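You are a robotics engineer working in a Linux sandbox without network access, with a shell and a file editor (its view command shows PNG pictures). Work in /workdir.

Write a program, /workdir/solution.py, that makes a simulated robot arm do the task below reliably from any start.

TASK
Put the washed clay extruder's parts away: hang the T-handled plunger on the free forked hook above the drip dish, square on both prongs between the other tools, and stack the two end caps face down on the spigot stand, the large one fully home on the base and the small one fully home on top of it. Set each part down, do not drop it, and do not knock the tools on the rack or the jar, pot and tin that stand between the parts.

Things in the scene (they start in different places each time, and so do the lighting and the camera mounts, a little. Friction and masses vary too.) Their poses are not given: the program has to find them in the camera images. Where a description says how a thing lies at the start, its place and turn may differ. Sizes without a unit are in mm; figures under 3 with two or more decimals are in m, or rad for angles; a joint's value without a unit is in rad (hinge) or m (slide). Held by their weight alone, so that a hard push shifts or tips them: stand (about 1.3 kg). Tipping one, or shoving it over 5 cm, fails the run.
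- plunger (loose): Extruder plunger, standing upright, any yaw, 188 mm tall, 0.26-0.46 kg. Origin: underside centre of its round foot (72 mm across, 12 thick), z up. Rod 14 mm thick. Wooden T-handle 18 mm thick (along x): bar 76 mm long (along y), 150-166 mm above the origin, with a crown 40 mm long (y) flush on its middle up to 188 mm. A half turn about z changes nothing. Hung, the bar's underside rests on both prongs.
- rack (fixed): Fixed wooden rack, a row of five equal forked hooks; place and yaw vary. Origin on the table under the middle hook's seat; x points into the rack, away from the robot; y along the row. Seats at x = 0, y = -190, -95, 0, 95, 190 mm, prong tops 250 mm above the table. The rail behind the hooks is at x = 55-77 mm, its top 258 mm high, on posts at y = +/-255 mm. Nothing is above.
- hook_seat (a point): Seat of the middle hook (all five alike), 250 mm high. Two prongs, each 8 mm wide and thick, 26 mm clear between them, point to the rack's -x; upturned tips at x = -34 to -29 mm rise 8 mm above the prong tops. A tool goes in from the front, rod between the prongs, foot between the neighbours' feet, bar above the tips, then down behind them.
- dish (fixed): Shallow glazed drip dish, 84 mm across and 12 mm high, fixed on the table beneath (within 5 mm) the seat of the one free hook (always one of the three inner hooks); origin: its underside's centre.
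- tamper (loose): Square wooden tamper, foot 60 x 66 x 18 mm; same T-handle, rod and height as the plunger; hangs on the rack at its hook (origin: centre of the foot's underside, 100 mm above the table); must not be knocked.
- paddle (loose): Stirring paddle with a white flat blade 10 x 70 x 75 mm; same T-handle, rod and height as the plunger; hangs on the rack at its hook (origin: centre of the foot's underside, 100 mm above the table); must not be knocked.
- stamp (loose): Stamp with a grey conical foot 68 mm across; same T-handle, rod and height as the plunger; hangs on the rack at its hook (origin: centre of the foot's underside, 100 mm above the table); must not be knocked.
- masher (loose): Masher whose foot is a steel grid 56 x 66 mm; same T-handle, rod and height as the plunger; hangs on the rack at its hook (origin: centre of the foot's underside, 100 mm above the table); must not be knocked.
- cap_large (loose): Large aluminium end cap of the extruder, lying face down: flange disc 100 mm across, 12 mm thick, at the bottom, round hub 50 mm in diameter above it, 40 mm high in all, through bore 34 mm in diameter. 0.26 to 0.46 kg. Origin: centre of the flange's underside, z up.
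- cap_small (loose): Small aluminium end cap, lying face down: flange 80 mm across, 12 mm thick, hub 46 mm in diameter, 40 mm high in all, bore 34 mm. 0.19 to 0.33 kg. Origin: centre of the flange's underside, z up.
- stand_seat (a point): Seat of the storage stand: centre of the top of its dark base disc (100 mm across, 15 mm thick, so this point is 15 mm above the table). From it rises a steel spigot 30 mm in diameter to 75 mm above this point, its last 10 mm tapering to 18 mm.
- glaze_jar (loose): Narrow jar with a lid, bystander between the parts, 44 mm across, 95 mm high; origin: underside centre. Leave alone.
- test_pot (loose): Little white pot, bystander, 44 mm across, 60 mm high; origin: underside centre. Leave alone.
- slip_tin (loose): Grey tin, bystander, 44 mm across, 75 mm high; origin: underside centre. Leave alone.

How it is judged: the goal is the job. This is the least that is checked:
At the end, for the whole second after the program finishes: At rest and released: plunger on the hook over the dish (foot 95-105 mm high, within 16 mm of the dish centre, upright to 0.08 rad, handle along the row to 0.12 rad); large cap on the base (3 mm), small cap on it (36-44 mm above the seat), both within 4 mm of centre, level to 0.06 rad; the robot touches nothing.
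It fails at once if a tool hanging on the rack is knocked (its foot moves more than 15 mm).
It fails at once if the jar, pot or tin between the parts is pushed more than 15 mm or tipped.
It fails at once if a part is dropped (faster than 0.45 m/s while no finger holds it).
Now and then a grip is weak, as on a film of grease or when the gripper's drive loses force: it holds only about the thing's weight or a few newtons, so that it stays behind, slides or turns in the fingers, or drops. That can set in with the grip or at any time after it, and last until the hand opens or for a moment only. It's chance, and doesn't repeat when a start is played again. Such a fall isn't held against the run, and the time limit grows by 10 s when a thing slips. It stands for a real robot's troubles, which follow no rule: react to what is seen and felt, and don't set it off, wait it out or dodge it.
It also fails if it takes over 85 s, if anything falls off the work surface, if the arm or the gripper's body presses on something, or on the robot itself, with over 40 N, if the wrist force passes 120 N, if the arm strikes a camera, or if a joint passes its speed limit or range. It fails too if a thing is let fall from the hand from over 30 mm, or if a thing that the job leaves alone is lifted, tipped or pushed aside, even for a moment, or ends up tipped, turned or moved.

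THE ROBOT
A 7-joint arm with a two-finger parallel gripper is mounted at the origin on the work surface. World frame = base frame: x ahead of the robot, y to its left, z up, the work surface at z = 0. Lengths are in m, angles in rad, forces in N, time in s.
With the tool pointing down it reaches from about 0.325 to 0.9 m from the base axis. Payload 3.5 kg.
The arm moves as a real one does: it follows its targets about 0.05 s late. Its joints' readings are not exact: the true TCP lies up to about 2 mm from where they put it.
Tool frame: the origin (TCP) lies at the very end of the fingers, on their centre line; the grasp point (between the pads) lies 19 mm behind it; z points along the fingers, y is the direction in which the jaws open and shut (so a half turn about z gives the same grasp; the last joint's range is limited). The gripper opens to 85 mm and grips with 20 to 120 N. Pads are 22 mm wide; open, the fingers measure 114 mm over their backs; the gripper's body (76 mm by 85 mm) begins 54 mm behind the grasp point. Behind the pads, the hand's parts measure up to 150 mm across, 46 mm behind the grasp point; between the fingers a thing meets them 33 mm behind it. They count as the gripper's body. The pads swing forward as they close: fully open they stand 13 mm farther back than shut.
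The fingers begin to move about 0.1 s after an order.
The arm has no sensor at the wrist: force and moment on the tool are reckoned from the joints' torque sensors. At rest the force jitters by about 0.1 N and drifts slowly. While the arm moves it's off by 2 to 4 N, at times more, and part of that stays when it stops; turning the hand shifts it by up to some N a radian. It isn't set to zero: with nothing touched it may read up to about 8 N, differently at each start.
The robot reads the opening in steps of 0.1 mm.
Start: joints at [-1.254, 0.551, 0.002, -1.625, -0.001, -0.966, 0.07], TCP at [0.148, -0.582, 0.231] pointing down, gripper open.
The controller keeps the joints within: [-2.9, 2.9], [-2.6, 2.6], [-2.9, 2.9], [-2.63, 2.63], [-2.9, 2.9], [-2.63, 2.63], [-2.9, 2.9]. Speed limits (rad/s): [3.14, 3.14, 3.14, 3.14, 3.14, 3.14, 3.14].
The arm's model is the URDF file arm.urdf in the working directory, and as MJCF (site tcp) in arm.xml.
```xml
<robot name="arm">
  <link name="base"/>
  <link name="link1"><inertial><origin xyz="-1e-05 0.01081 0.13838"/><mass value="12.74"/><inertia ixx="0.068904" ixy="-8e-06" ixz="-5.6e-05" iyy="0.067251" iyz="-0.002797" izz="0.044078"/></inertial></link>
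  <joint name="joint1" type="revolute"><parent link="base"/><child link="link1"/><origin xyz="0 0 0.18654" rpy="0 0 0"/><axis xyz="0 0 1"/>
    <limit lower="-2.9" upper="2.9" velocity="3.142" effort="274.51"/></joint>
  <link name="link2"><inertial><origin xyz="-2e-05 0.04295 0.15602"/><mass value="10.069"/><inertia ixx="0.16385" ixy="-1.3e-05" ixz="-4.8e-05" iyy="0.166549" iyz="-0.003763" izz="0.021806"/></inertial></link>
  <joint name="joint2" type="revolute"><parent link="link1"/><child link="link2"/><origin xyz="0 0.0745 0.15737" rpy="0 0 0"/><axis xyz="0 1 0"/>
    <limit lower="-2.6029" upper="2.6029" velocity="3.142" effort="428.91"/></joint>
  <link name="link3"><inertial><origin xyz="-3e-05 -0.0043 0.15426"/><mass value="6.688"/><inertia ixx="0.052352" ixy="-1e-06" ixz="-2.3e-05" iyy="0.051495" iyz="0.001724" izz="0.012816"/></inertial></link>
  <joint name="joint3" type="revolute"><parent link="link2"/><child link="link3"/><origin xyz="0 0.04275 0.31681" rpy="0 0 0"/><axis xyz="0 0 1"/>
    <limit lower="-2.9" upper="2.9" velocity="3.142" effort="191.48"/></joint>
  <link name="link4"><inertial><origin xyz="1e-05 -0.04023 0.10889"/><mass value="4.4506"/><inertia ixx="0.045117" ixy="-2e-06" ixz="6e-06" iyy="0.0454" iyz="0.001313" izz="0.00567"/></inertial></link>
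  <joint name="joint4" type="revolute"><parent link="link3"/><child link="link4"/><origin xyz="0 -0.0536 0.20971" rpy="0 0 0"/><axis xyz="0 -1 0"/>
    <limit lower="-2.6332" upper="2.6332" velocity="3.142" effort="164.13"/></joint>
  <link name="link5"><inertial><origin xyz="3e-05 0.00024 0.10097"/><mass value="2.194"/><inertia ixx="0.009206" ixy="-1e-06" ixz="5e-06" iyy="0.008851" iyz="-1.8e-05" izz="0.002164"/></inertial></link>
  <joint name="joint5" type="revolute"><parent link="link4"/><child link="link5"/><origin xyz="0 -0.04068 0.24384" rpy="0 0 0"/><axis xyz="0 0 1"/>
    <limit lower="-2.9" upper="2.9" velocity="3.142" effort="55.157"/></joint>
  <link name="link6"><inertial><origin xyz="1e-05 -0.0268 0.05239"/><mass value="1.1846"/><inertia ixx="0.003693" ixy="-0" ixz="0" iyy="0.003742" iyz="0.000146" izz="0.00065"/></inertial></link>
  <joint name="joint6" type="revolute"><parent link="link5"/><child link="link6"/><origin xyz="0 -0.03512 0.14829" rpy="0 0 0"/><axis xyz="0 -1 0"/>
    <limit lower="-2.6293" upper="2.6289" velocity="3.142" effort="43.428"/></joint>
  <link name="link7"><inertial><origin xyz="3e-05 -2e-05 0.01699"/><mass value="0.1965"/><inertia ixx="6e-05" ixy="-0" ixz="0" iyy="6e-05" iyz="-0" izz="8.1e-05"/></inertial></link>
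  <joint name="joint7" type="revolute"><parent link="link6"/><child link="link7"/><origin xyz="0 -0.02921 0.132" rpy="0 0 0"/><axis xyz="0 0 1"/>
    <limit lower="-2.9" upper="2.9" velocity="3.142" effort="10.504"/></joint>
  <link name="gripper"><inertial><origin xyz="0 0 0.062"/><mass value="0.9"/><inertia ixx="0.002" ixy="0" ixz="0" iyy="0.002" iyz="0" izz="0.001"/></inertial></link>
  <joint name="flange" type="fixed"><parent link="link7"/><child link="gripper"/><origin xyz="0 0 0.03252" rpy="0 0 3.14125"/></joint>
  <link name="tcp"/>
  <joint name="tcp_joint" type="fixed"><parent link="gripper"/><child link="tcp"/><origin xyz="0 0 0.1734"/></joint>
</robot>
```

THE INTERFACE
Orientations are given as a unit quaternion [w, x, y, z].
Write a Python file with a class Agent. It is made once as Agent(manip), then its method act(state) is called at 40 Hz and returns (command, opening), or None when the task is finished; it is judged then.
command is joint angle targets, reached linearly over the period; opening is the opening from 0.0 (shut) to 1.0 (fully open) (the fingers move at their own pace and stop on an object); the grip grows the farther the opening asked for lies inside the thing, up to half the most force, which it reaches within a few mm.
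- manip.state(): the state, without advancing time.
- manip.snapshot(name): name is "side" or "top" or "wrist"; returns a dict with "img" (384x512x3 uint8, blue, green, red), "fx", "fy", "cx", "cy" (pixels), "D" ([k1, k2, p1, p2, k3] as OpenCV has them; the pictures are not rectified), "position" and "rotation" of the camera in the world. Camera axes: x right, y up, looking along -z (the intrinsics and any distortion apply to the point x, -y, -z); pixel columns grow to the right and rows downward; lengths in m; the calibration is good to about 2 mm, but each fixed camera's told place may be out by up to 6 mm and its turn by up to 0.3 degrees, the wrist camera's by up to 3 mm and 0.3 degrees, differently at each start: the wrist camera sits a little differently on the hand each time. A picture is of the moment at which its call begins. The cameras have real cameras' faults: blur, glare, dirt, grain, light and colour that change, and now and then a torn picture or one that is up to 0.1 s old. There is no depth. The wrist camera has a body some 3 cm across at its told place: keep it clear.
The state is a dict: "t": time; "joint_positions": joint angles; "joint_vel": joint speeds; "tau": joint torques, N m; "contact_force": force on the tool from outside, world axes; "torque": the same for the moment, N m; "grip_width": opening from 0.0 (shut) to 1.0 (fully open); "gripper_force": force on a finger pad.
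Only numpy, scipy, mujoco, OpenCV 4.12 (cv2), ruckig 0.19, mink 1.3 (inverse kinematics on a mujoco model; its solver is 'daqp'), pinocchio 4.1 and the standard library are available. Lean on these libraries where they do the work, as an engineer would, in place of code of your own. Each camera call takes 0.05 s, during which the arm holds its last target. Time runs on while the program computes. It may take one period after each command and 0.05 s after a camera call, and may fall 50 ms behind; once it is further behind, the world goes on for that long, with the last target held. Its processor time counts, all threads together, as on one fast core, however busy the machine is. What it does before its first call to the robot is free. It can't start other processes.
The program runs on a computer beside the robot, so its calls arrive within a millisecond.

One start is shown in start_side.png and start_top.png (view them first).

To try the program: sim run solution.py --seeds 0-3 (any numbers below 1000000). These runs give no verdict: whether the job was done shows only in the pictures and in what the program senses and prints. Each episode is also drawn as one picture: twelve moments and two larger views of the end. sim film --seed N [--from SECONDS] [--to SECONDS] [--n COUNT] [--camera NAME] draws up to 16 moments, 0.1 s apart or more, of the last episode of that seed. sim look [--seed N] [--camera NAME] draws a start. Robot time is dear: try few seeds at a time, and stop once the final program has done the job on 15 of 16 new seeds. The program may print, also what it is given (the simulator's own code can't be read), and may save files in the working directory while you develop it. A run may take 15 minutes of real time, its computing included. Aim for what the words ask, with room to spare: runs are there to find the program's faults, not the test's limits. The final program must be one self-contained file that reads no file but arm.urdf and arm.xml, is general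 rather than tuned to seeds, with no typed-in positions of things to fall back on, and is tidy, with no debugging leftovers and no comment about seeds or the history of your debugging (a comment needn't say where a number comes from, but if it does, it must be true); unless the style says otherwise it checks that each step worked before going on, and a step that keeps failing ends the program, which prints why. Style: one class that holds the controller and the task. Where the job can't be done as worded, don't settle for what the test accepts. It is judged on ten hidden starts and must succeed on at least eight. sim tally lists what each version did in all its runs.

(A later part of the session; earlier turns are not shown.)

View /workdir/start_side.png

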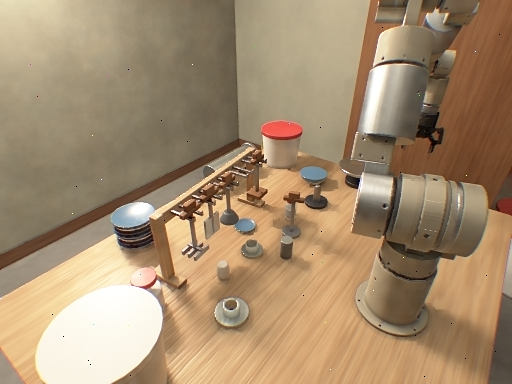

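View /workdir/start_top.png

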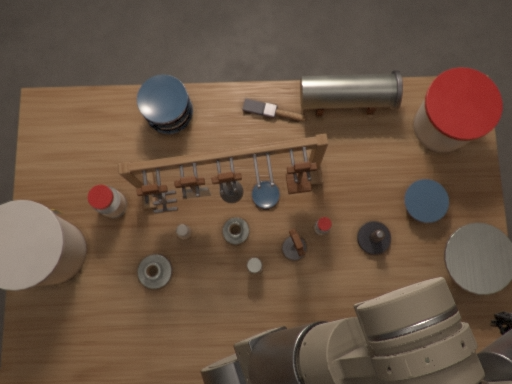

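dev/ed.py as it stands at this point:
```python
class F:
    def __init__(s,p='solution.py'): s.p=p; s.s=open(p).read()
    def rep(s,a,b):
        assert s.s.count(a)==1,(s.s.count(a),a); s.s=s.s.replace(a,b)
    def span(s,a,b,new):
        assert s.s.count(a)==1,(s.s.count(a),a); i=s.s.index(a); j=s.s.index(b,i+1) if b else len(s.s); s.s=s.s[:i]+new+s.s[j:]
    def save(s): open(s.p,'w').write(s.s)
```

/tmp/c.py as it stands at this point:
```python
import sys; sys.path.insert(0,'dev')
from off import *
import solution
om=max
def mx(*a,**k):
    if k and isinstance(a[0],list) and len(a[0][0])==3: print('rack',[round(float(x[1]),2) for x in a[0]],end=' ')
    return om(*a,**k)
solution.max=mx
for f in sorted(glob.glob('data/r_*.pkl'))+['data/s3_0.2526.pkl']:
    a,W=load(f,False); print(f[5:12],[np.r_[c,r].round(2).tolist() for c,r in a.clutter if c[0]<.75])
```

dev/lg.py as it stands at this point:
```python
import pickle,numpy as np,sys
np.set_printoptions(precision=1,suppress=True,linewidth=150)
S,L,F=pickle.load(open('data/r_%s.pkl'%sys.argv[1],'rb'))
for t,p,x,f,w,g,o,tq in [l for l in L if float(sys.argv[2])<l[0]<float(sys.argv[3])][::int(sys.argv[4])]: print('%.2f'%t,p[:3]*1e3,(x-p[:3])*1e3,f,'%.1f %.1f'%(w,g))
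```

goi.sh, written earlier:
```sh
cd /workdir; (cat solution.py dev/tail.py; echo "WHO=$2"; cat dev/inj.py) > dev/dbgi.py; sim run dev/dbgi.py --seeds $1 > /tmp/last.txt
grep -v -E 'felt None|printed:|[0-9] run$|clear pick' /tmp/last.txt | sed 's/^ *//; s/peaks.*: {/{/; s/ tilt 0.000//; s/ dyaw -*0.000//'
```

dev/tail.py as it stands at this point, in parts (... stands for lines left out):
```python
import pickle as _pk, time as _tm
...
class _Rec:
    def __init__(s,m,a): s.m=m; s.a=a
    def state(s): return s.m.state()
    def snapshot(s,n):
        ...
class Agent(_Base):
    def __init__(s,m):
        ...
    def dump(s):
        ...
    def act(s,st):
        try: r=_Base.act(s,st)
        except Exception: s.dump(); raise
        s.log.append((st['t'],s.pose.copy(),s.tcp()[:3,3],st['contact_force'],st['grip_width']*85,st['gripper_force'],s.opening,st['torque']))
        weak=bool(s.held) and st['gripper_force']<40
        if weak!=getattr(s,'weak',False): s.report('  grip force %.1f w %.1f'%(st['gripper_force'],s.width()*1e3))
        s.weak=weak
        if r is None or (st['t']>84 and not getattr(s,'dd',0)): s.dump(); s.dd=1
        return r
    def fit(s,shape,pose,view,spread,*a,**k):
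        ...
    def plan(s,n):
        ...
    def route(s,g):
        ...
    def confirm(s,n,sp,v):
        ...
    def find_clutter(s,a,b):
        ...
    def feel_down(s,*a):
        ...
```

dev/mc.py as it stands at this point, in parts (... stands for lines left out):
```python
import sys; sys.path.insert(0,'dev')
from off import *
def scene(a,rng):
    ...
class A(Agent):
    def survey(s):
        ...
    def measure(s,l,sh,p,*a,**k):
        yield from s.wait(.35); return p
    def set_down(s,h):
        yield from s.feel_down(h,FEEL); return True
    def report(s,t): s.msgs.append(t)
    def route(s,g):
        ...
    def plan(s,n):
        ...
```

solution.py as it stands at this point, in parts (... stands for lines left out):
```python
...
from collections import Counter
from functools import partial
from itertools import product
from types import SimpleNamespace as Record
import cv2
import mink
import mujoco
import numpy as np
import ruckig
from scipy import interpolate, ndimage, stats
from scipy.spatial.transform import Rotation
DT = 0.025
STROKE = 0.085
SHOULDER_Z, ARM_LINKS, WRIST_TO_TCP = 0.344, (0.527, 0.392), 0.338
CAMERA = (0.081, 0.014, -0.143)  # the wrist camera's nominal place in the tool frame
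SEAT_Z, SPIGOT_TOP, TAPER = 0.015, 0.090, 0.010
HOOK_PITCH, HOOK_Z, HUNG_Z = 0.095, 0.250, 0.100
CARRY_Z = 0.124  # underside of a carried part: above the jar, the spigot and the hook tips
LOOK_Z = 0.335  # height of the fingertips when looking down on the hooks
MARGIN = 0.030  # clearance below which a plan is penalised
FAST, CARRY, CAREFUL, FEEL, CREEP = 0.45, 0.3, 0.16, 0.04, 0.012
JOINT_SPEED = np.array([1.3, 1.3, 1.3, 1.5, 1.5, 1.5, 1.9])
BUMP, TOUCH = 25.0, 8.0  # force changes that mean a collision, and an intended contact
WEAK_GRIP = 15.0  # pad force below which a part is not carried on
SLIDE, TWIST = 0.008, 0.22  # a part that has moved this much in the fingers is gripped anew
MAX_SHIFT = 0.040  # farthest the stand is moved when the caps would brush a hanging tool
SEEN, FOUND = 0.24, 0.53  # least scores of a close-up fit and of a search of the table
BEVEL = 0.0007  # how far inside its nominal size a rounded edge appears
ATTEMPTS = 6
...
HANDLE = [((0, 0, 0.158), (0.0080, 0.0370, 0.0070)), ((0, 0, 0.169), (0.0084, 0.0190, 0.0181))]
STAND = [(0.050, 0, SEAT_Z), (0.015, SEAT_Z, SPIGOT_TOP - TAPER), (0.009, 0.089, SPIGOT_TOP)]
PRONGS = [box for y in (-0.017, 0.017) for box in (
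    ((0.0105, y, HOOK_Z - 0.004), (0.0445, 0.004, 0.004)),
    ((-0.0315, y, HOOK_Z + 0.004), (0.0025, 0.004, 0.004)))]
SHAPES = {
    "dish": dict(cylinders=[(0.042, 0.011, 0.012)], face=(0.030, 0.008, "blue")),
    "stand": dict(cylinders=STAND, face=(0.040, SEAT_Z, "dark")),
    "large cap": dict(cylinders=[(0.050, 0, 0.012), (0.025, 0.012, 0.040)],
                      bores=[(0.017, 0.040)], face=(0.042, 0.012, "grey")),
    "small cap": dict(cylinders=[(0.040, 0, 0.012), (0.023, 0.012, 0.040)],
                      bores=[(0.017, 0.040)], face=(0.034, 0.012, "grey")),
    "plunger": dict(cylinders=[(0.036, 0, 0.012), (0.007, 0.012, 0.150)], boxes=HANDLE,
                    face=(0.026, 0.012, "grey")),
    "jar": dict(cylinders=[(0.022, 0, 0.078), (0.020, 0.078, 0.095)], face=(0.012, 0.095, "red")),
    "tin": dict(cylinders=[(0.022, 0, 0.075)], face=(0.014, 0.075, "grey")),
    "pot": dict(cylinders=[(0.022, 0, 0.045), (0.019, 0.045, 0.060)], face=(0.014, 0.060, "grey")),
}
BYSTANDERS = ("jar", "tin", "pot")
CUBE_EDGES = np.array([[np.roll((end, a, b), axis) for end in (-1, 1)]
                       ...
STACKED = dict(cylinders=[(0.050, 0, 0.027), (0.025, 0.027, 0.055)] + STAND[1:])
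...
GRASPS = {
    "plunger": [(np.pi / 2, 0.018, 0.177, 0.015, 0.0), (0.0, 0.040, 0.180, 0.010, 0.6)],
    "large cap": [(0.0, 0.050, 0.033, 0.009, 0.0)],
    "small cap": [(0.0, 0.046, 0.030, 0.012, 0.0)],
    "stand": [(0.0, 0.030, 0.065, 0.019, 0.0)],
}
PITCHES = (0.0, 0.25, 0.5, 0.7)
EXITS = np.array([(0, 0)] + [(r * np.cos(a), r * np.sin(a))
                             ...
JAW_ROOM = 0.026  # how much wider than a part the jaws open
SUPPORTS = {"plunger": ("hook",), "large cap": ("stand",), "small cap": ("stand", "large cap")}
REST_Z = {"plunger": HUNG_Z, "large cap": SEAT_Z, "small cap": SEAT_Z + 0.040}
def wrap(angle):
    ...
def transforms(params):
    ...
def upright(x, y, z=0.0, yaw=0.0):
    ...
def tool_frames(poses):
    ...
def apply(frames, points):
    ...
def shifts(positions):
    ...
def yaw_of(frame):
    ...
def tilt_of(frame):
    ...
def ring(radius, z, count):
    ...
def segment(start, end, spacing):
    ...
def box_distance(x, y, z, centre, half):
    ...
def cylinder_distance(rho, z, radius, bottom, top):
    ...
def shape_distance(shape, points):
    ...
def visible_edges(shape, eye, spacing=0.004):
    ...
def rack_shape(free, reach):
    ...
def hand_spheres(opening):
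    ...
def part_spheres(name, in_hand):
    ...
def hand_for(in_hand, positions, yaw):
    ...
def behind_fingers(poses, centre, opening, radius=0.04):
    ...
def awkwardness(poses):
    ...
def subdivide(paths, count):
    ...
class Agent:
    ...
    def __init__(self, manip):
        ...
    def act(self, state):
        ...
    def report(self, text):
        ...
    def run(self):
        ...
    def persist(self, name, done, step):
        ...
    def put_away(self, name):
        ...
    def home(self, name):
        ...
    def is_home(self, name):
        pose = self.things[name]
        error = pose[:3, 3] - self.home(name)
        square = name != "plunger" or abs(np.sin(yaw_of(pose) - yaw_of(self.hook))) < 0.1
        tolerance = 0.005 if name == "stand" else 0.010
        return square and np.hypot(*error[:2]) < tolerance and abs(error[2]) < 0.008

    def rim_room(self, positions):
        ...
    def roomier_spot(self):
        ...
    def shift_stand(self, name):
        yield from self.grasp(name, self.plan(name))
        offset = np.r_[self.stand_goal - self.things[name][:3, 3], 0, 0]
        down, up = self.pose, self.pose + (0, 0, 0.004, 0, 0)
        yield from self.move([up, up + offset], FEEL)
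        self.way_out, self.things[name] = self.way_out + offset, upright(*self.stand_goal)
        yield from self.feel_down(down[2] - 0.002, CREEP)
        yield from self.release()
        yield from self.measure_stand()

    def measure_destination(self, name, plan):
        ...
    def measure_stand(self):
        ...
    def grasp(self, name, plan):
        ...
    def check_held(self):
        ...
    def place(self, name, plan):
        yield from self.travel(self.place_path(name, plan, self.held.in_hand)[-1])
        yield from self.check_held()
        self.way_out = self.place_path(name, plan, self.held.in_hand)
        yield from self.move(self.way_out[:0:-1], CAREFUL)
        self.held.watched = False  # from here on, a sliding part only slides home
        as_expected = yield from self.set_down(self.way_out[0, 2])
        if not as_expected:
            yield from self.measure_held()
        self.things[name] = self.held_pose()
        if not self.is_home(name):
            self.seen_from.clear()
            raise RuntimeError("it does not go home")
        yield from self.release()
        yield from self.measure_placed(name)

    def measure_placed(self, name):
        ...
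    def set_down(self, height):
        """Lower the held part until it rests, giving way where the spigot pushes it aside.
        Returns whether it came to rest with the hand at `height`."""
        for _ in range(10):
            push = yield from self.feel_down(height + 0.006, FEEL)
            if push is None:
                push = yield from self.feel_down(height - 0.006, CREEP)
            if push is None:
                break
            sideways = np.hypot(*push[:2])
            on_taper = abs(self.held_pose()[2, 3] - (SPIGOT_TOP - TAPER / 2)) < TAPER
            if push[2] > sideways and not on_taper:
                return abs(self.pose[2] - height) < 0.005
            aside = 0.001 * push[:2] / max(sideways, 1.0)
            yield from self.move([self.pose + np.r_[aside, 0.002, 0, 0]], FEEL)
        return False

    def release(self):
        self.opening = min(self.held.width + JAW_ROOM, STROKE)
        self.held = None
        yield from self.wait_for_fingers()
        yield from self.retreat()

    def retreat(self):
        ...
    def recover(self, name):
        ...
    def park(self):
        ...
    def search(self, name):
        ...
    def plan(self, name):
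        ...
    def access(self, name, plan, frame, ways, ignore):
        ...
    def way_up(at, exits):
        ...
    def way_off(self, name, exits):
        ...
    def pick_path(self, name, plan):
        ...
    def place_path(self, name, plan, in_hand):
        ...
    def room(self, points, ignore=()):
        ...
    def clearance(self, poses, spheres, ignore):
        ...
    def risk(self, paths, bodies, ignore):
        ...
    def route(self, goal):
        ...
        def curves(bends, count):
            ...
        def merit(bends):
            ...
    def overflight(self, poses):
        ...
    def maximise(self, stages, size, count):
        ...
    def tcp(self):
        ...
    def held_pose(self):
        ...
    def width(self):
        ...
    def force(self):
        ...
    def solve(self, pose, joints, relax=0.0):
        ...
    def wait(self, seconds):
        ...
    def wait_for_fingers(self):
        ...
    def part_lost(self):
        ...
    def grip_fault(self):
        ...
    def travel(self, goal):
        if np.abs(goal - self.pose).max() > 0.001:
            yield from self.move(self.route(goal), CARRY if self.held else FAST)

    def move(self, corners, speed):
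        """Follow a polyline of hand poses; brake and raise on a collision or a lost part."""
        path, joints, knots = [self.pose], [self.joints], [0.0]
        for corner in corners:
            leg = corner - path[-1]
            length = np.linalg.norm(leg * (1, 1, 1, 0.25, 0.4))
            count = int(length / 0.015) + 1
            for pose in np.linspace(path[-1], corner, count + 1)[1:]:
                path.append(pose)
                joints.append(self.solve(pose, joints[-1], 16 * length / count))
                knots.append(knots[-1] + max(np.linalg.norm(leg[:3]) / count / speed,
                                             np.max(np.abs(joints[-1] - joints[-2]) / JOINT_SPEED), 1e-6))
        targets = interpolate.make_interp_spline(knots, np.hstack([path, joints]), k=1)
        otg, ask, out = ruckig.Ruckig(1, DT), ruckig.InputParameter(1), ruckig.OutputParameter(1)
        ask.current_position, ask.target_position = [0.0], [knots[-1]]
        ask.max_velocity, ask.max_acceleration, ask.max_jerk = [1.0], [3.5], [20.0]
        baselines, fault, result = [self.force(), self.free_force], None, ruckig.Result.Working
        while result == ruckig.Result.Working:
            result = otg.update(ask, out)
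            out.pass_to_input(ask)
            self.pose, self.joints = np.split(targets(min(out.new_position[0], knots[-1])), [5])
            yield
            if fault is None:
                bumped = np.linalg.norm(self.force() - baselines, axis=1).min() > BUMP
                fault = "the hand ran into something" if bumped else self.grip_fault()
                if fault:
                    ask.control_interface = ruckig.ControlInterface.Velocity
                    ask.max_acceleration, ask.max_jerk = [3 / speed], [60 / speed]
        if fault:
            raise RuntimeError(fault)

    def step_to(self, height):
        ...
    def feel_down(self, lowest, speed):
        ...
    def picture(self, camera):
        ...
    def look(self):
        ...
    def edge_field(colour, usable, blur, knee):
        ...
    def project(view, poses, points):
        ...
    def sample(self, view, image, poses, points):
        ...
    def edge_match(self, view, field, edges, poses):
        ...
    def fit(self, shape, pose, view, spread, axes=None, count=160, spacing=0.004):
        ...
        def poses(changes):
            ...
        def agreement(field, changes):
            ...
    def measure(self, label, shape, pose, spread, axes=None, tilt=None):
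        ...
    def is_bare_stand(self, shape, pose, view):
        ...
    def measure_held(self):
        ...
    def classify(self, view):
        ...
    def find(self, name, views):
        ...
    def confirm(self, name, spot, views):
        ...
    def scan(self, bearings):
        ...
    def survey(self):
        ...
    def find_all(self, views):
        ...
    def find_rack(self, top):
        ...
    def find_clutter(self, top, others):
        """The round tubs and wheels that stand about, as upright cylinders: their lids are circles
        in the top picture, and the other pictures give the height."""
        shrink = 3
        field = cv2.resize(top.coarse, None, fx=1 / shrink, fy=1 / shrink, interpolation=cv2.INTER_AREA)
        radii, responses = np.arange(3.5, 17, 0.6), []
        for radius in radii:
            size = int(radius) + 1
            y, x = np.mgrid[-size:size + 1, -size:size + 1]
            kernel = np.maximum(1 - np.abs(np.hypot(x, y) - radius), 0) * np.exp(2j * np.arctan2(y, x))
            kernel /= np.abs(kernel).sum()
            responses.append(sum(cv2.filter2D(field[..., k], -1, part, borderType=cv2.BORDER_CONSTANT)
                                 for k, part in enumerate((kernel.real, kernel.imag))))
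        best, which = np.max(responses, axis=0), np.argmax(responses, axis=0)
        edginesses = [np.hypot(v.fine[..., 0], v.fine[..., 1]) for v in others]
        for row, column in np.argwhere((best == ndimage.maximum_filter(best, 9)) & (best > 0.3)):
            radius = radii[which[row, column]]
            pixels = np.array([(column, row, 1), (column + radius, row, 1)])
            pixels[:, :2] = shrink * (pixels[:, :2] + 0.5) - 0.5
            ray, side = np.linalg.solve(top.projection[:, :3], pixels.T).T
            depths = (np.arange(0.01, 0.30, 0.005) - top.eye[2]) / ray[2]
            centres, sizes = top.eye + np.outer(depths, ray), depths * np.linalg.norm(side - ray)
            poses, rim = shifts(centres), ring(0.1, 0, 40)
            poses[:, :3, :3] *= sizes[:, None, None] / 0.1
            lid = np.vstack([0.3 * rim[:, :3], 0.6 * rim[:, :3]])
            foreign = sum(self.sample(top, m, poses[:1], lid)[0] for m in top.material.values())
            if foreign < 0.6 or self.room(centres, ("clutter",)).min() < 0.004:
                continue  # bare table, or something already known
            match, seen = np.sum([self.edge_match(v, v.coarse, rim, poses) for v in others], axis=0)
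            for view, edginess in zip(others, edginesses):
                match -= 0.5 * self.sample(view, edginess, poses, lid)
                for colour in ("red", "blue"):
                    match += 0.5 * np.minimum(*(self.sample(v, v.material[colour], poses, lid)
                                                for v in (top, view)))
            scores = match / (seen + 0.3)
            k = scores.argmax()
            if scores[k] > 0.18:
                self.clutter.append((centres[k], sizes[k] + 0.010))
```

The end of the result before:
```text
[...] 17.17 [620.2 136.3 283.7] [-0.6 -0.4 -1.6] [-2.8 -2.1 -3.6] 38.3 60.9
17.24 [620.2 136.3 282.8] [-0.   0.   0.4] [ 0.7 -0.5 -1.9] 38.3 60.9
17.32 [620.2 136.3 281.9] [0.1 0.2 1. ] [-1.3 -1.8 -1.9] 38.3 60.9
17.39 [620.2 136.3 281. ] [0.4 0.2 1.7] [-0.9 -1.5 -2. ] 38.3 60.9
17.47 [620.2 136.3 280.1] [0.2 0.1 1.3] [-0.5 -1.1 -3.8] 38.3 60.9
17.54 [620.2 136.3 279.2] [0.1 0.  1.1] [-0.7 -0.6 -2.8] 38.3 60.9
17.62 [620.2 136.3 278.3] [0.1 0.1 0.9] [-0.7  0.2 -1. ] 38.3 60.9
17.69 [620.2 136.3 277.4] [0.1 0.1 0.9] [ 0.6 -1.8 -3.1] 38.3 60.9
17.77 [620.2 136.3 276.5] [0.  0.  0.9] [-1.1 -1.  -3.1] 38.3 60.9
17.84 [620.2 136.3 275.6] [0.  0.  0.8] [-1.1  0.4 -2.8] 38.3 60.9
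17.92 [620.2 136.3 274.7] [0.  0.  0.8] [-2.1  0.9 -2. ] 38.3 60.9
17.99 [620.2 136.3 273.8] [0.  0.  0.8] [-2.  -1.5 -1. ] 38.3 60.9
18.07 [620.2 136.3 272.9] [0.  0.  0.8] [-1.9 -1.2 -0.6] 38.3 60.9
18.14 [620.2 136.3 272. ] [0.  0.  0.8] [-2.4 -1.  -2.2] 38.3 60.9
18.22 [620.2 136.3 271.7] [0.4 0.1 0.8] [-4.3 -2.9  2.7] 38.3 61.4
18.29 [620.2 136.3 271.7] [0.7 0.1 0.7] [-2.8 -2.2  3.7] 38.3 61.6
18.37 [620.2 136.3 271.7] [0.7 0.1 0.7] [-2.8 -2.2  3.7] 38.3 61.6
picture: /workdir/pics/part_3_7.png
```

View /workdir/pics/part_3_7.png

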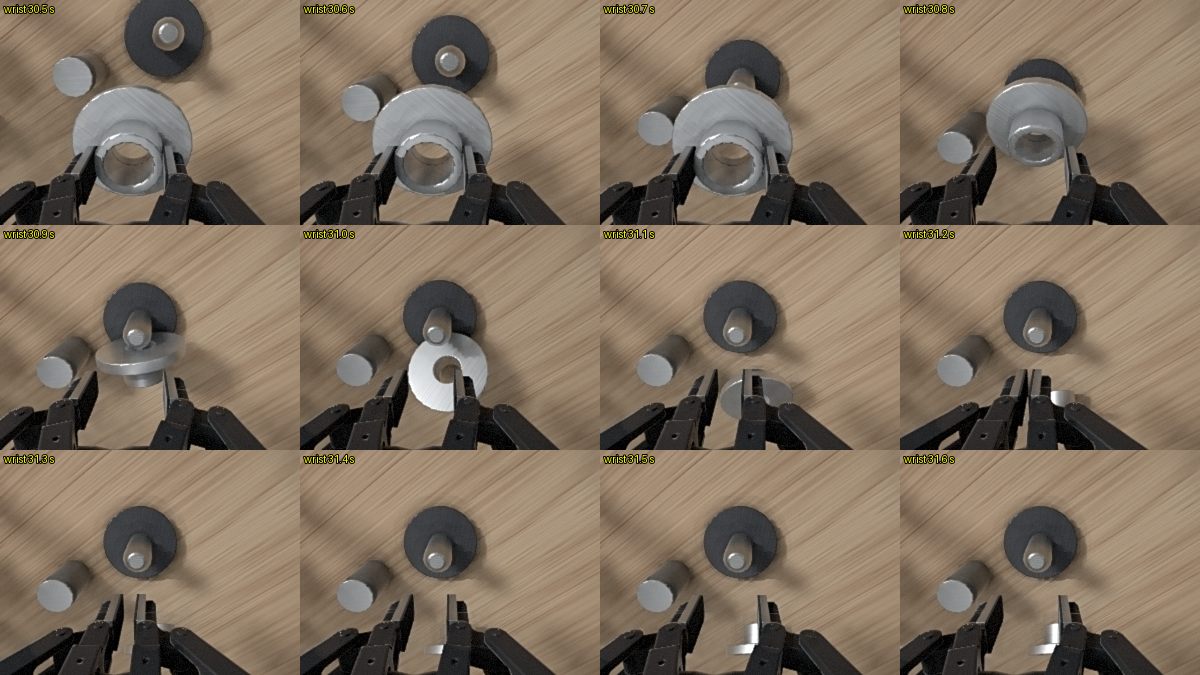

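```bash
cd /workdir; export OMP_NUM_THREADS=1; python3 - <<'E'
import sys; sys.path.insert(0,'dev')
from ed import F
f=F()
f.span("            k = scores.argmax()",None,'''            if best[row, column] > 0.6 and scores.max() < 0.4:
                chosen = np.searchsorted(centres[:, 2], (0.10, 0.18))  # a clear lid of unknown height
            else:
                chosen = [scores.argmax()] if scores.max() > 0.18 else []
            self.clutter += [(centres[k], sizes[k] + 0.010) for k in chosen]
''')
f.rep("self.feel_down(height - 0.006, CREEP)","self.feel_down(height - 0.010, CREEP)")
f.rep("return abs(self.pose[2] - height) < 0.005","return self.pose[2] < height + 0.005")
f.rep("Returns whether it came to rest with the hand at `height`.","Returns whether it was felt to rest no higher than expected, with the hand at `height`.")
f.span("        as_expected = yield from self.set_down","        yield from self.release()\n        yield from self.measure_placed",'''        if (yield from self.set_down(self.way_out[0, 2])):
            self.things[name] = self.held_pose()
        else:
            yield from self.measure_held()
            self.things[name] = self.held_pose()
            if not self.is_home(name):
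                raise RuntimeError("it does not go home")
''')
f.save()
E
python3 /tmp/c.py | cut -c24-;  bash dev/goi.sh 10 "{'plunger':.025,'small cap':.012}" | grep -v 'grip force'; bash dev/goi.sh 11 "{'plunger':.17,'large cap':.125}" | grep -v 'grip force'
```

```text
 r_22982 [[0.63, 0.52, 0.1, 0.05], [0.61, 0.48, 0.19, 0.04], [0.61, -0.49, 0.04, 0.07], [0.42, 0.61, 0.22, 0.12], [0.36, -0.61, 0.1, 0.11]]
 r_23303 [[0.58, 0.44, 0.13, 0.04], [0.53, -0.49, 0.05, 0.07], [0.42, 0.61, 0.22, 0.12], [0.36, -0.6, 0.08, 0.11], [0.19, -0.23, 0.16, 0.05], [0.08, -0.26, 0.29, 0.03]]
 r_23408 [[0.57, 0.44, 0.13, 0.04], [0.65, -0.44, 0.04, 0.07], [0.42, 0.61, 0.22, 0.12], [0.35, -0.63, 0.07, 0.11]]
r_23753 [[0.64, 0.43, 0.12, 0.04], [0.57, -0.47, 0.04, 0.07], [0.43, 0.61, 0.21, 0.12], [0.36, -0.62, 0.08, 0.11]]
 r_24298 [[0.65, 0.48, 0.12, 0.04], [0.55, -0.6, 0.04, 0.07], [0.36, -0.61, 0.09, 0.11], [0.42, 0.61, 0.22, 0.12]]
r_24339 [[0.64, -0.44, 0.03, 0.08], [0.57, 0.46, 0.1, 0.05], [0.55, 0.43, 0.19, 0.04], [0.44, 0.61, 0.2, 0.12], [0.36, -0.59, 0.15, 0.1]]
 r_24446 [[0.65, 0.44, 0.13, 0.05], [0.54, -0.49, 0.04, 0.07], [0.36, -0.62, 0.08, 0.11], [0.43, 0.61, 0.22, 0.13]]
 r_25749 [[0.64, 0.43, 0.1, 0.05], [0.61, 0.4, 0.19, 0.04], [0.6, -0.46, 0.05, 0.07], [0.42, 0.61, 0.21, 0.12], [0.37, -0.63, 0.08, 0.11]]
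 r_26487 [[0.61, -0.48, 0.03, 0.07], [0.7, 0.42, 0.1, 0.05], [0.67, 0.39, 0.19, 0.04], [0.43, 0.62, 0.21, 0.12]]
 r_26498 [[0.6, 0.49, 0.1, 0.05], [0.57, 0.46, 0.19, 0.04], [0.58, -0.49, 0.05, 0.07], [0.42, 0.6, 0.21, 0.12], [0.36, -0.62, 0.08, 0.11]]
 r_26660 [[0.62, -0.43, 0.05, 0.07], [0.61, 0.46, 0.1, 0.05], [0.59, 0.43, 0.19, 0.04], [0.42, 0.61, 0.22, 0.12], [0.37, -0.61, 0.09, 0.11]]
 r_27015 [[0.68, 0.42, 0.12, 0.05], [0.57, -0.5, 0.04, 0.07], [0.42, 0.6, 0.22, 0.12], [0.36, -0.63, 0.08, 0.11]]
 s3_0.25 [[0.58, -0.43, 0.05, 0.07], [0.62, 0.51, 0.14, 0.04], [0.36, -0.6, 0.1, 0.1], [0.43, 0.61, 0.21, 0.12], [0.43, 0.6, 0.04, 0.1]]
seed 10: ran (38.33 s, 1.31 s of it while the program computed)
{'wrist_N': 27.74, 'joint_speed': 0.6}
5.5 s    dish 1.22, stand 1.14, large cap 1.07, small cap 1.07, plunger 0.81, jar 1.14, tin 1.02, pot 0.85 rim 0.063
5.5 s    plan plunger 0.2 turn 1.6 pick [ 0.47 -0.11  0.16 -0.94  0.  ] [0. 0.] place [ 0.66 -0.13  0.26 -1.72  0.  ] [0. 0.]
7.7 s    fit - 0.58 d=[ 3.1 -1.6 -0.4] dyaw 0.004 at [ 666. -127.   -0.]
9.1 s    fit plunger 0.62 d=[ 1.3 -1.2  0. ] dyaw -0.060 at [ 476. -113.    0.]
12.7 s    fit plunger held 0.52 d=[ 0.3  0.9 -1.9] tilt 0.001 at [ 475. -112.  122.]
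14.2 s    fit plunger held 0.55 d=[0.1 0.5 0.7] tilt 0.001 at [ 567. -113.  124.]
15.0 s    INJECT at [ 0.6421 -0.1232  0.1222]
15.2 s  plunger: the grip has gone slack
16.1 s  plunger: the hand ran into something
19.4 s    confirm plunger [ 0.7104 -0.0206] 0.39
19.4 s    confirm plunger [ 0.724 -0.14 ] 0.00
20.6 s    confirm plunger [ 0.72  -0.096] 0.00
20.6 s    confirm plunger [ 0.728 -0.132] 0.00
20.6 s    confirm plunger [ 0.7104 -0.0206] 0.27
22.3 s    confirm plunger [0.6481 0.4493] 0.37
22.3 s    confirm plunger [ 0.7121 -0.1838] 0.57
22.3 s    confirm plunger [0.664 0.488] 0.00
22.3 s  plunger: the hand has no room to take it
24.4 s    confirm plunger [ 0.7119 -0.0151] 0.39
25.6 s    confirm plunger [ 0.7119 -0.0149] 0.39
25.6 s    confirm plunger [ 0.732 -0.088] 0.00
25.6 s    confirm plunger [0.52  0.248] 0.00
27.2 s    confirm plunger [ 0.7266 -0.1724] 0.47
27.2 s    confirm plunger [0.644 0.444] 0.00
27.2 s  plunger: it is not to be seen standing on the table
29.2 s    confirm plunger [ 0.724 -0.132] 0.00
29.2 s    confirm plunger [ 0.7118 -0.0149] 0.39
30.4 s    confirm plunger [ 0.724 -0.128] 0.00
30.4 s    confirm plunger [ 0.7119 -0.0148] 0.39
30.4 s    confirm plunger [0.52  0.248] 0.00
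32.1 s    confirm plunger [ 0.72   -0.1718] 0.54
32.1 s    confirm plunger [0.644 0.444] 0.00
32.1 s    confirm plunger [ 0.7284 -0.1274] 0.16
32.1 s  plunger: the hand has no room to take it
34.0 s    confirm plunger [ 0.7122 -0.0168] 0.39
34.0 s    confirm plunger [ 0.724 -0.136] 0.00
35.3 s    confirm plunger [ 0.7108 -0.0171] 0.24
35.3 s    confirm plunger [ 0.728 -0.132] 0.00
35.3 s    confirm plunger [0.5155 0.2433] 0.25
36.9 s    confirm plunger [ 0.7199 -0.1736] 0.56
36.9 s    confirm plunger [ 0.728 -0.132] 0.00
36.9 s  plunger: the hand has no room to take it
36.9 s  stopping: gave up on the plunger after 6 attempts: the hand has no room to take it
file r_26983
seed 10 drawn, picture: /workdir/pics/film_21_10.png
seed 11: ran (42.33 s, 2.75 s of it while the program computed)
{'wrist_N': 3.94, 'joint_speed': 0.6}
5.5 s    dish 1.18, stand 1.05, large cap 1.00, small cap 0.99, small cap 0.00, plunger 0.71, plunger 0.00, plunger 0.33, jar 1.13, tin 1.09, pot 0.81 rim 0.012
5.5 s    plan plunger 0.2 turn 1.6 pick [0.43 0.2  0.16 0.4  0.  ] [0. 0.] place [0.61 0.03 0.26 1.38 0.  ] [0. 0.]
8.3 s    fit - 0.56 d=[2.6 2.6 0.1] dyaw -0.003 at [608.  33.   0.]
10.0 s    fit plunger 0.59 d=[-0.1  1.   0. ] dyaw -0.013 at [434. 204.   0.]
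13.5 s    fit plunger held 0.55 d=[ 0.4 -1.7 -1.6] tilt 0.001 at [434. 202. 122.]
14.4 s    INJECT at [0.4535 0.0975 0.1241]
14.7 s  plunger: the grip has gone slack
17.8 s    confirm plunger [0.611  0.4094] 0.36
17.8 s    confirm plunger [0.624 0.432] 0.00
17.8 s    confirm plunger [ 0.5909 -0.304 ] 0.23
19.2 s    confirm plunger [0.6117 0.4096] 0.36
19.2 s    confirm plunger [0.624 0.432] 0.00
20.9 s    confirm plunger [0.62  0.428] 0.00
20.9 s    confirm plunger [0.6013 0.4029] 0.41
20.9 s  plunger: it is not to be seen standing on the table
22.8 s    confirm plunger [0.6117 0.4094] 0.40
22.8 s    confirm plunger [0.624 0.432] 0.00
22.8 s    confirm plunger [ 0.5912 -0.3051] 0.24
24.1 s    confirm plunger [0.6119 0.4098] 0.39
24.1 s    confirm plunger [0.624 0.432] 0.00
25.7 s    confirm plunger [0.62  0.428] 0.00
25.7 s    confirm plunger [0.6004 0.4034] 0.41
25.7 s  plunger: it is not to be seen standing on the table
27.7 s    confirm plunger [0.6118 0.4094] 0.39
27.7 s    confirm plunger [0.624 0.432] 0.00
27.7 s    confirm plunger [ 0.5904 -0.3039] 0.25
29.1 s    confirm plunger [0.6116 0.409 ] 0.39
29.1 s    confirm plunger [0.624 0.432] 0.00
30.9 s    confirm plunger [0.62  0.428] 0.00
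30.9 s    confirm plunger [0.6005 0.403 ] 0.41
30.9 s  plunger: it is not to be seen standing on the table
32.8 s    confirm plunger [0.6114 0.4095] 0.40
32.8 s    confirm plunger [0.624 0.432] 0.00
32.8 s    confirm plunger [ 0.5913 -0.3047] 0.24
34.1 s    confirm plunger [0.6116 0.4094] 0.41
34.1 s    confirm plunger [0.624 0.432] 0.00
35.8 s    confirm plunger [0.62  0.428] 0.00
35.8 s    confirm plunger [0.6006 0.4033] 0.40
35.8 s  plunger: it is not to be seen standing on the table
37.8 s    confirm plunger [0.6123 0.4096] 0.40
37.8 s    confirm plunger [0.624 0.432] 0.00
37.8 s    confirm plunger [ 0.5904 -0.304 ] 0.26
39.3 s    confirm plunger [0.6111 0.4091] 0.38
39.3 s    confirm plunger [0.624 0.432] 0.00
41.0 s    confirm plunger [0.62  0.428] 0.00
41.0 s    confirm plunger [0.6011 0.4025] 0.41
41.0 s  plunger: it is not to be seen standing on the table
41.0 s  stopping: gave up on the plunger after 6 attempts: it is not to be seen standing on the table
file r_23999
seed 11 drawn, picture: /workdir/pics/film_22_11.png
```

```bash
cd /workdir; sim film --seed 10 --from 15 --to 17.2 --n 12 --camera wrist;  sim film --seed 11 --from 14.3 --to 15.8 --n 12 --camera wrist; python3 -c "
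import cv2,numpy as np
cv2.imwrite('/tmp/m.png',np.vstack([cv2.imread('pics/part_4_10.png'),cv2.imread('pics/part_5_11.png')]))"; python3 dev/lg.py 26983 15 16.3 3
```

View /tmp/m.png

View /workdir/pics/film_22_11.png

```text
picture: /workdir/pics/part_4_10.png
picture: /workdir/pics/part_5_11.png
15.01 [ 656.3 -127.2  287.8] [-7.3  1.7 -1.7] [ 0.   2.7 -1. ] 16.9 59.7
15.08 [ 661.9 -128.   287.8] [-4.   1.2 -2.3] [2.  3.5 3.4] 19.3 0.0
15.16 [ 662.4 -128.1  287.8] [ 1.5  0.2 -2.3] [2.1 4.2 1.9] 20.9 0.0
15.23 [ 662.4 -128.1  287.8] [ 0.9  0.2 -2.5] [-0.9  4.8  1.4] 20.9 0.0
15.31 [ 662.4 -128.1  287.8] [ 0.2  0.3 -0.8] [ 1.4  4.3 -0.6] 15.6 46.6
15.38 [ 662.4 -128.1  287.8] [-0.3  0.4 -0.3] [ 0.7  3.9 -2.6] 14.7 58.6
15.46 [ 662.4 -128.1  287.8] [-0.3  0.2  0.1] [ 1.3  4.  -3.5] 14.7 58.6
15.53 [ 661.8 -128.   287.8] [ 0.2  0.1 -0. ] [ 1.   3.5 -2.4] 14.7 58.6
15.61 [ 659.5 -127.7  287.8] [ 1.9 -0.2 -0.2] [ 2.2  3.5 -3. ] 14.7 58.6
15.68 [ 654.3 -127.   287.8] [ 5.  -0.7 -0.7] [ 1.9  5.3 -2.9] 14.7 58.6
15.76 [ 646.1 -125.8  287.8] [ 8.3 -1.3 -0.8] [4.8 3.6 0.4] 14.7 58.7
15.83 [ 635.4 -124.3  287.8] [10.  -1.6 -0.7] [ 4.7  3.9 -2.4] 14.7 58.6
15.91 [ 623.6 -122.6  287.8] [17.6 -2.5  0.8] [18.8  0.1 -3.8] 14.6 59.6
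15.98 [ 613.  -121.1  287.8] [24.  -3.3  4.4] [40.5 -0.9  2.6] 12.7 14.3
16.06 [ 611.5 -120.9  287.8] [ 4.  -1.2  5.1] [-6.5  5.2  4. ] 1.1 0.0
16.13 [ 611.5 -120.9  287.8] [-2.2 -1.2  4.7] [-2.5  3.9  1.1] 0.0 0.0
16.21 [ 611.5 -120.9  287.8] [-0.6 -0.8  2.3] [1.8 4.2 3.1] 0.0 0.0
16.28 [ 611.5 -120.9  287.8] [-0.4 -1.2  0.3] [2.4 4.1 2.3] 0.0 0.0
```

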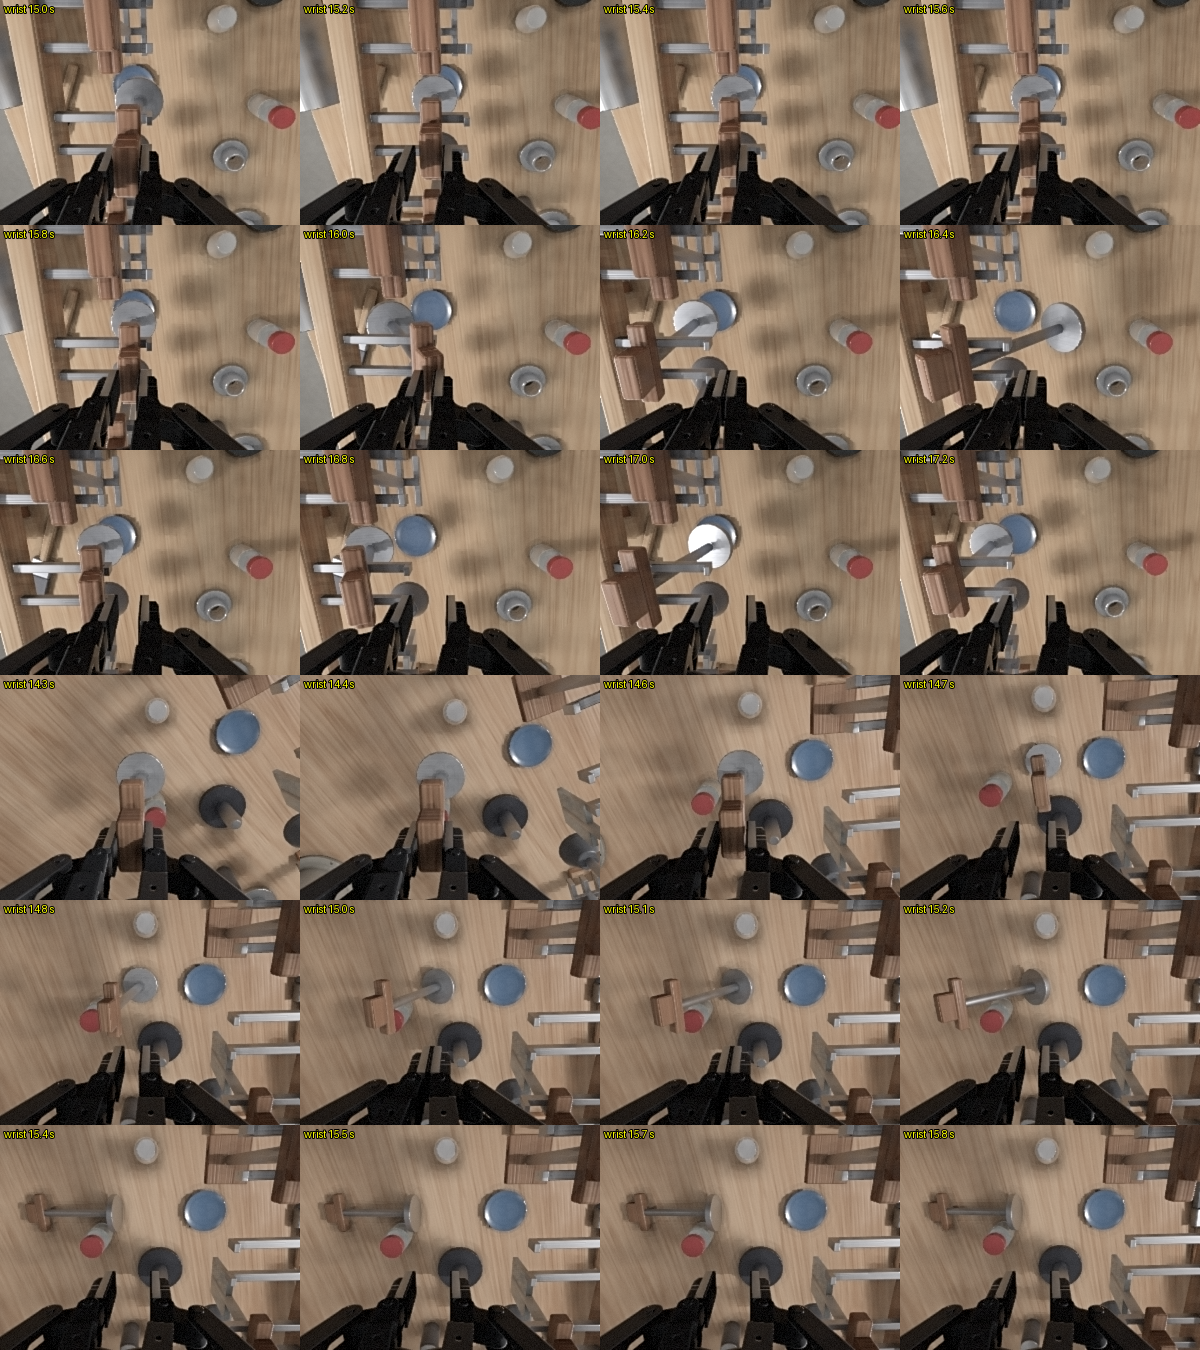

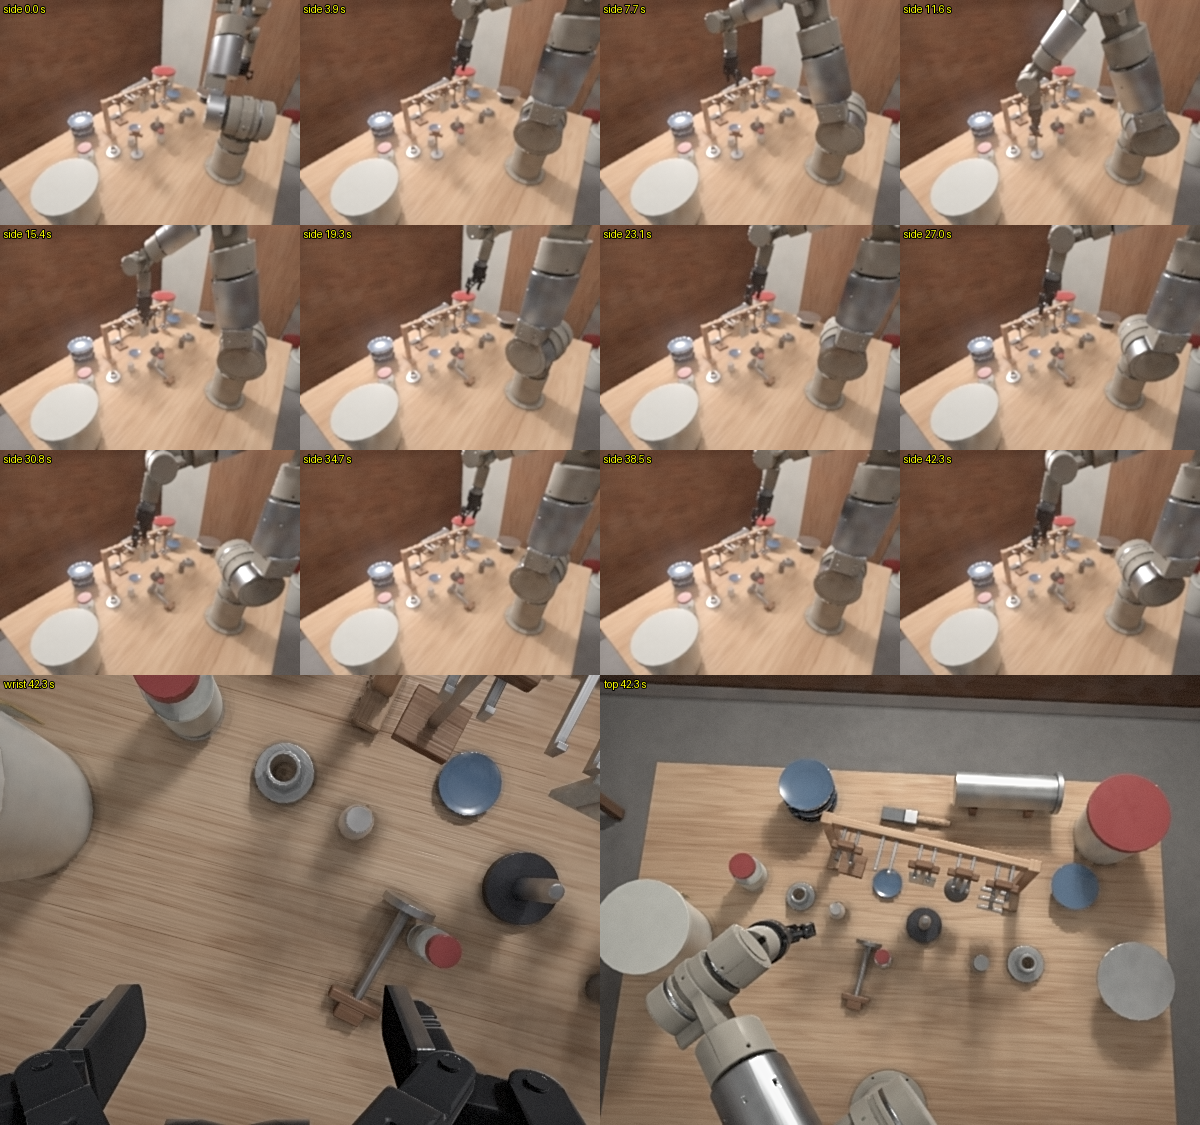

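```bash
cd /workdir; export OMP_NUM_THREADS=1; python3 - <<'E'
import sys; sys.path.insert(0,'dev')
from ed import F
f=F()
f.span("        yield from self.move(self.way_out[:0:-1], CAREFUL)","        yield from self.release()\n        yield from self.measure_placed",'''        self.held.watched = False  # from here on, a sliding part is best brought home
        yield from self.move(self.way_out[:0:-1], CAREFUL)
        yield from self.set_down(self.way_out[0, 2], 0.030 if name == "plunger" else 0.020)
        self.things[name] = self.held_pose()
''')
f.span("    def set_down(","    def release(",'''    def set_down(self, height, slack):
        """Lower the held part until it rests, giving way where the spigot pushes it aside.
        It should rest with the hand at `height`, or up to `slack` higher if it has slid."""
        last_stop = np.inf
        for _ in range(10):
            push = yield from self.feel_down(height + 0.006, FEEL)
            if push is None:
                push = yield from self.feel_down(height - 0.010, CREEP)
            if push is None:
                return  # it is down, and slides in a grip too weak to feel that
            early, sideways = self.pose[2] - height, np.hypot(*push[:2])
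            confirmed = early < 0.005 or (early < slack and abs(self.pose[2] - last_stop) < 0.002)
            if push[2] > sideways and confirmed:
                return
            last_stop, aside = self.pose[2], 0.001 * push[:2] / max(sideways, 3.0)
            yield from self.move([self.pose + np.r_[aside, 0.002, 0, 0]], FEEL)
        raise RuntimeError("it does not go home")

''')
f.span("            if fault is None:\n                bumped","        if fault:\n            raise",'''            if np.linalg.norm(self.force() - baselines, axis=1).min() > BUMP:
                fault = "the hand ran into something"
                ask.max_acceleration, ask.max_jerk = [3 / speed], [60 / speed]
            fault = fault or self.grip_fault()
            if fault:
                ask.control_interface = ruckig.ControlInterface.Velocity
''')
f.rep('"""Follow a polyline of hand poses; brake and raise on a collision or a lost part."""','''"""Follow a polyline of hand poses. Stops and raises on a collision, sharply, or on a
        failing grip, gently, so as not to flick the part over."""''')
f.rep("FAST, CARRY, CAREFUL, FEEL, CREEP = 0.45, 0.3, 0.16","CARRY = {\"plunger\": 0.18, \"large cap\": 0.3, \"small cap\": 0.3}  # speeds with a part in the hand\nFAST, CAREFUL, FEEL, CREEP = 0.45, 0.16")
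f.rep("CARRY if self.held else FAST","CARRY[self.held.name] if self.held else FAST")
f.rep('''tolerance = 0.005 if name == "stand" else 0.010''','''tolerance = {"plunger": 0.012, "stand": 0.005}.get(name, 0.008)''')
f.save()
f=F('dev/mc.py'); f.rep("def set_down(s,h):","def set_down(s,h,k):"); f.save()
E
bash dev/goi.sh 10 "{'plunger':.025,'small cap':.012}" | grep -v 'grip force'; bash dev/goi.sh 11 "{'plunger':.17,'large cap':.125}" | grep -v 'grip force' | head -60
```

```text
seed 10: ran (44.45 s, 1.45 s of it while the program computed)
{'wrist_N': 15.71, 'joint_speed': 0.6}
5.4 s    dish 1.22, stand 1.14, large cap 1.07, small cap 1.07, plunger 0.82, jar 1.14, tin 1.02, pot 0.85 rim 0.064
5.4 s    plan plunger 0.2 turn 1.6 pick [ 0.47 -0.11  0.16 -0.99  0.  ] [0. 0.] place [ 0.66 -0.13  0.26 -1.72  0.  ] [0. 0.]
7.8 s    fit - 0.58 d=[ 3.1 -1.6 -0.6] dyaw 0.008 at [ 666. -127.   -1.]
9.2 s    fit plunger 0.62 d=[ 1.4 -1.2  0. ] dyaw -0.032 at [ 476. -113.    0.]
12.8 s    fit plunger held 0.51 d=[ 0.5  0.9 -2.6] tilt 0.001 at [ 476. -112.  121.]
14.4 s    fit plunger held 0.55 d=[-0.1  0.1  1.2] tilt 0.001 at [ 567. -113.  124.]
15.2 s    INJECT at [ 0.6419 -0.1231  0.122 ]
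15.8 s    felt [-0.8 -0.6  8.4] part z 122.1 grip 59.4 N w 15.1
16.5 s    felt [-3.1 -1.2 12.4] part z 122.1 grip 59.7 N w 15.1
18.1 s    fit plunger 0.56 d=[ 0.6 -1.7  0. ] dyaw -0.039 at [ 667. -129.  100.]
18.1 s  plunger: in place
18.1 s    plan large cap 0.0 turn 0.0 pick [ 0.44  0.28  0.02 -0.04  0.  ] [0. 0.] place [ 0.4  -0.29  0.04 -0.62  0.  ] [0. 0.]
20.1 s    fit stand 0.73 d=[ 0.1 -0.4  0. ] at [ 399. -287.    0.]
22.3 s    fit large cap 0.63 d=[-0.4  0.7  0. ] at [440. 276.   0.]
25.8 s    fit large cap held 0.51 d=[-0.6  1.9 -2.5] tilt 0.001 at [439. 277. 121.]
28.9 s    fit large cap held 0.60 d=[0.1 0.  0.2] tilt 0.001 at [ 398. -286.  124.]
32.5 s    felt [-3.2  1.6 10.5] part z 13.9 grip 64.0 N w 47.0
34.4 s    fit large cap 0.61 d=[-0.1 -0.2 -0.5] at [ 399. -287.   14.]
34.8 s    fit - 0.60 d=[-0.2  0.   0. ] at [ 399. -287.    0.]
34.8 s  large cap: in place
34.8 s    plan small cap 0.0 turn 0.0 pick [0.47 0.06 0.02 0.13 0.  ] [0. 0.] place [ 0.4  -0.29  0.07 -0.62  0.  ] [0. 0.]
36.5 s    fit small cap 0.59 d=[-0.7 -0.4  0. ] at [471.  62.   0.]
40.0 s    fit small cap held 0.43 d=[-1.6  1.3 -5.4] tilt 0.001 at [469.  63. 118.]
41.8 s    INJECT at [ 0.3943 -0.2792  0.1235]
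42.0 s  small cap: the grip has gone slack
43.1 s    fit small cap 0.44 d=[ 0.3  1.8 -1.3] at [ 399. -285.   54.]
43.1 s  small cap: in place
43.1 s  all parts are put away
file r_26983
seed 10 drawn, picture: /workdir/pics/film_23_10.png
seed 11: ran (42.35 s, 2.3 s of it while the program computed)
{'wrist_N': 3.94, 'joint_speed': 0.6}
5.4 s    dish 1.18, stand 1.04, large cap 1.00, small cap 0.99, plunger 0.71, plunger 0.00, plunger 0.33, jar 1.12, tin 1.10, pot 0.81 rim 0.012
5.4 s    plan plunger 0.2 turn 1.6 pick [0.43 0.2  0.16 0.41 0.  ] [0. 0.] place [0.61 0.03 0.26 1.38 0.  ] [0. 0.]
7.8 s    fit - 0.57 d=[2.5 2.6 0.2] dyaw -0.004 at [608.  33.   0.]
9.5 s    fit plunger 0.59 d=[0.2 0.8 0. ] dyaw -0.021 at [434. 204.   0.]
13.0 s    fit plunger held 0.55 d=[ 0.4 -1.7 -0.9] tilt 0.001 at [434. 202. 123.]
14.3 s    INJECT at [0.4523 0.096  0.1246]
14.9 s  plunger: the grip has gone slack
18.0 s    confirm plunger [0.612 0.412] 0.00
18.0 s    confirm plunger [ 0.552 -0.344] 0.00
18.0 s    confirm plunger [ 0.5846 -0.1888] 0.38
19.4 s    confirm plunger [0.612 0.412] 0.00
19.4 s    confirm plunger [ 0.6295 -0.476 ] 0.34
21.0 s    confirm plunger [0.6017 0.4019] 0.38
21.0 s  plunger: it is not to be seen standing on the table
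23.0 s    confirm plunger [0.6016 0.3991] 0.30
23.0 s    confirm plunger [ 0.552 -0.344] 0.00
23.0 s    confirm plunger [0.62 0.42] 0.00
24.2 s    confirm plunger [0.6017 0.3992] 0.30
24.2 s    confirm plunger [0.62 0.42] 0.00
25.9 s    confirm plunger [0.6019 0.4022] 0.38
25.9 s  plunger: it is not to be seen standing on the table
27.8 s    confirm plunger [0.612 0.412] 0.00
27.8 s    confirm plunger [ 0.552 -0.344] 0.00
27.8 s    confirm plunger [ 0.5839 -0.1892] 0.39
29.1 s    confirm plunger [0.612 0.412] 0.00
29.1 s    confirm plunger [ 0.6303 -0.4765] 0.34
30.8 s    confirm plunger [0.6017 0.402 ] 0.38
30.8 s    confirm plunger [0.62  0.444] 0.00
30.8 s  plunger: it is not to be seen standing on the table
32.8 s    confirm plunger [0.6016 0.3992] 0.30
32.8 s    confirm plunger [ 0.552 -0.344] 0.00
32.8 s    confirm plunger [ 0.5873 -0.1941] 0.38
34.2 s    confirm plunger [0.6016 0.3994] 0.31
35.9 s    confirm plunger [0.6012 0.4022] 0.39
35.9 s    confirm plunger [0.62  0.444] 0.00
35.9 s  plunger: it is not to be seen standing on the table
37.9 s    confirm plunger [0.612 0.412] 0.00
37.9 s    confirm plunger [ 0.552 -0.344] 0.00
37.9 s    confirm plunger [ 0.585  -0.1898] 0.38
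39.2 s    confirm plunger [0.612 0.412] 0.00
39.2 s    confirm plunger [ 0.6292 -0.4761] 0.34
41.0 s    confirm plunger [0.6019 0.4021] 0.38
41.0 s    confirm plunger [0.62  0.444] 0.00
41.0 s  plunger: it is not to be seen standing on the table
41.0 s  stopping: gave up on the plunger after 6 attempts: it is not to be seen standing on the table
file r_23999
seed 11 drawn, picture: /workdir/pics/film_24_11.png
```

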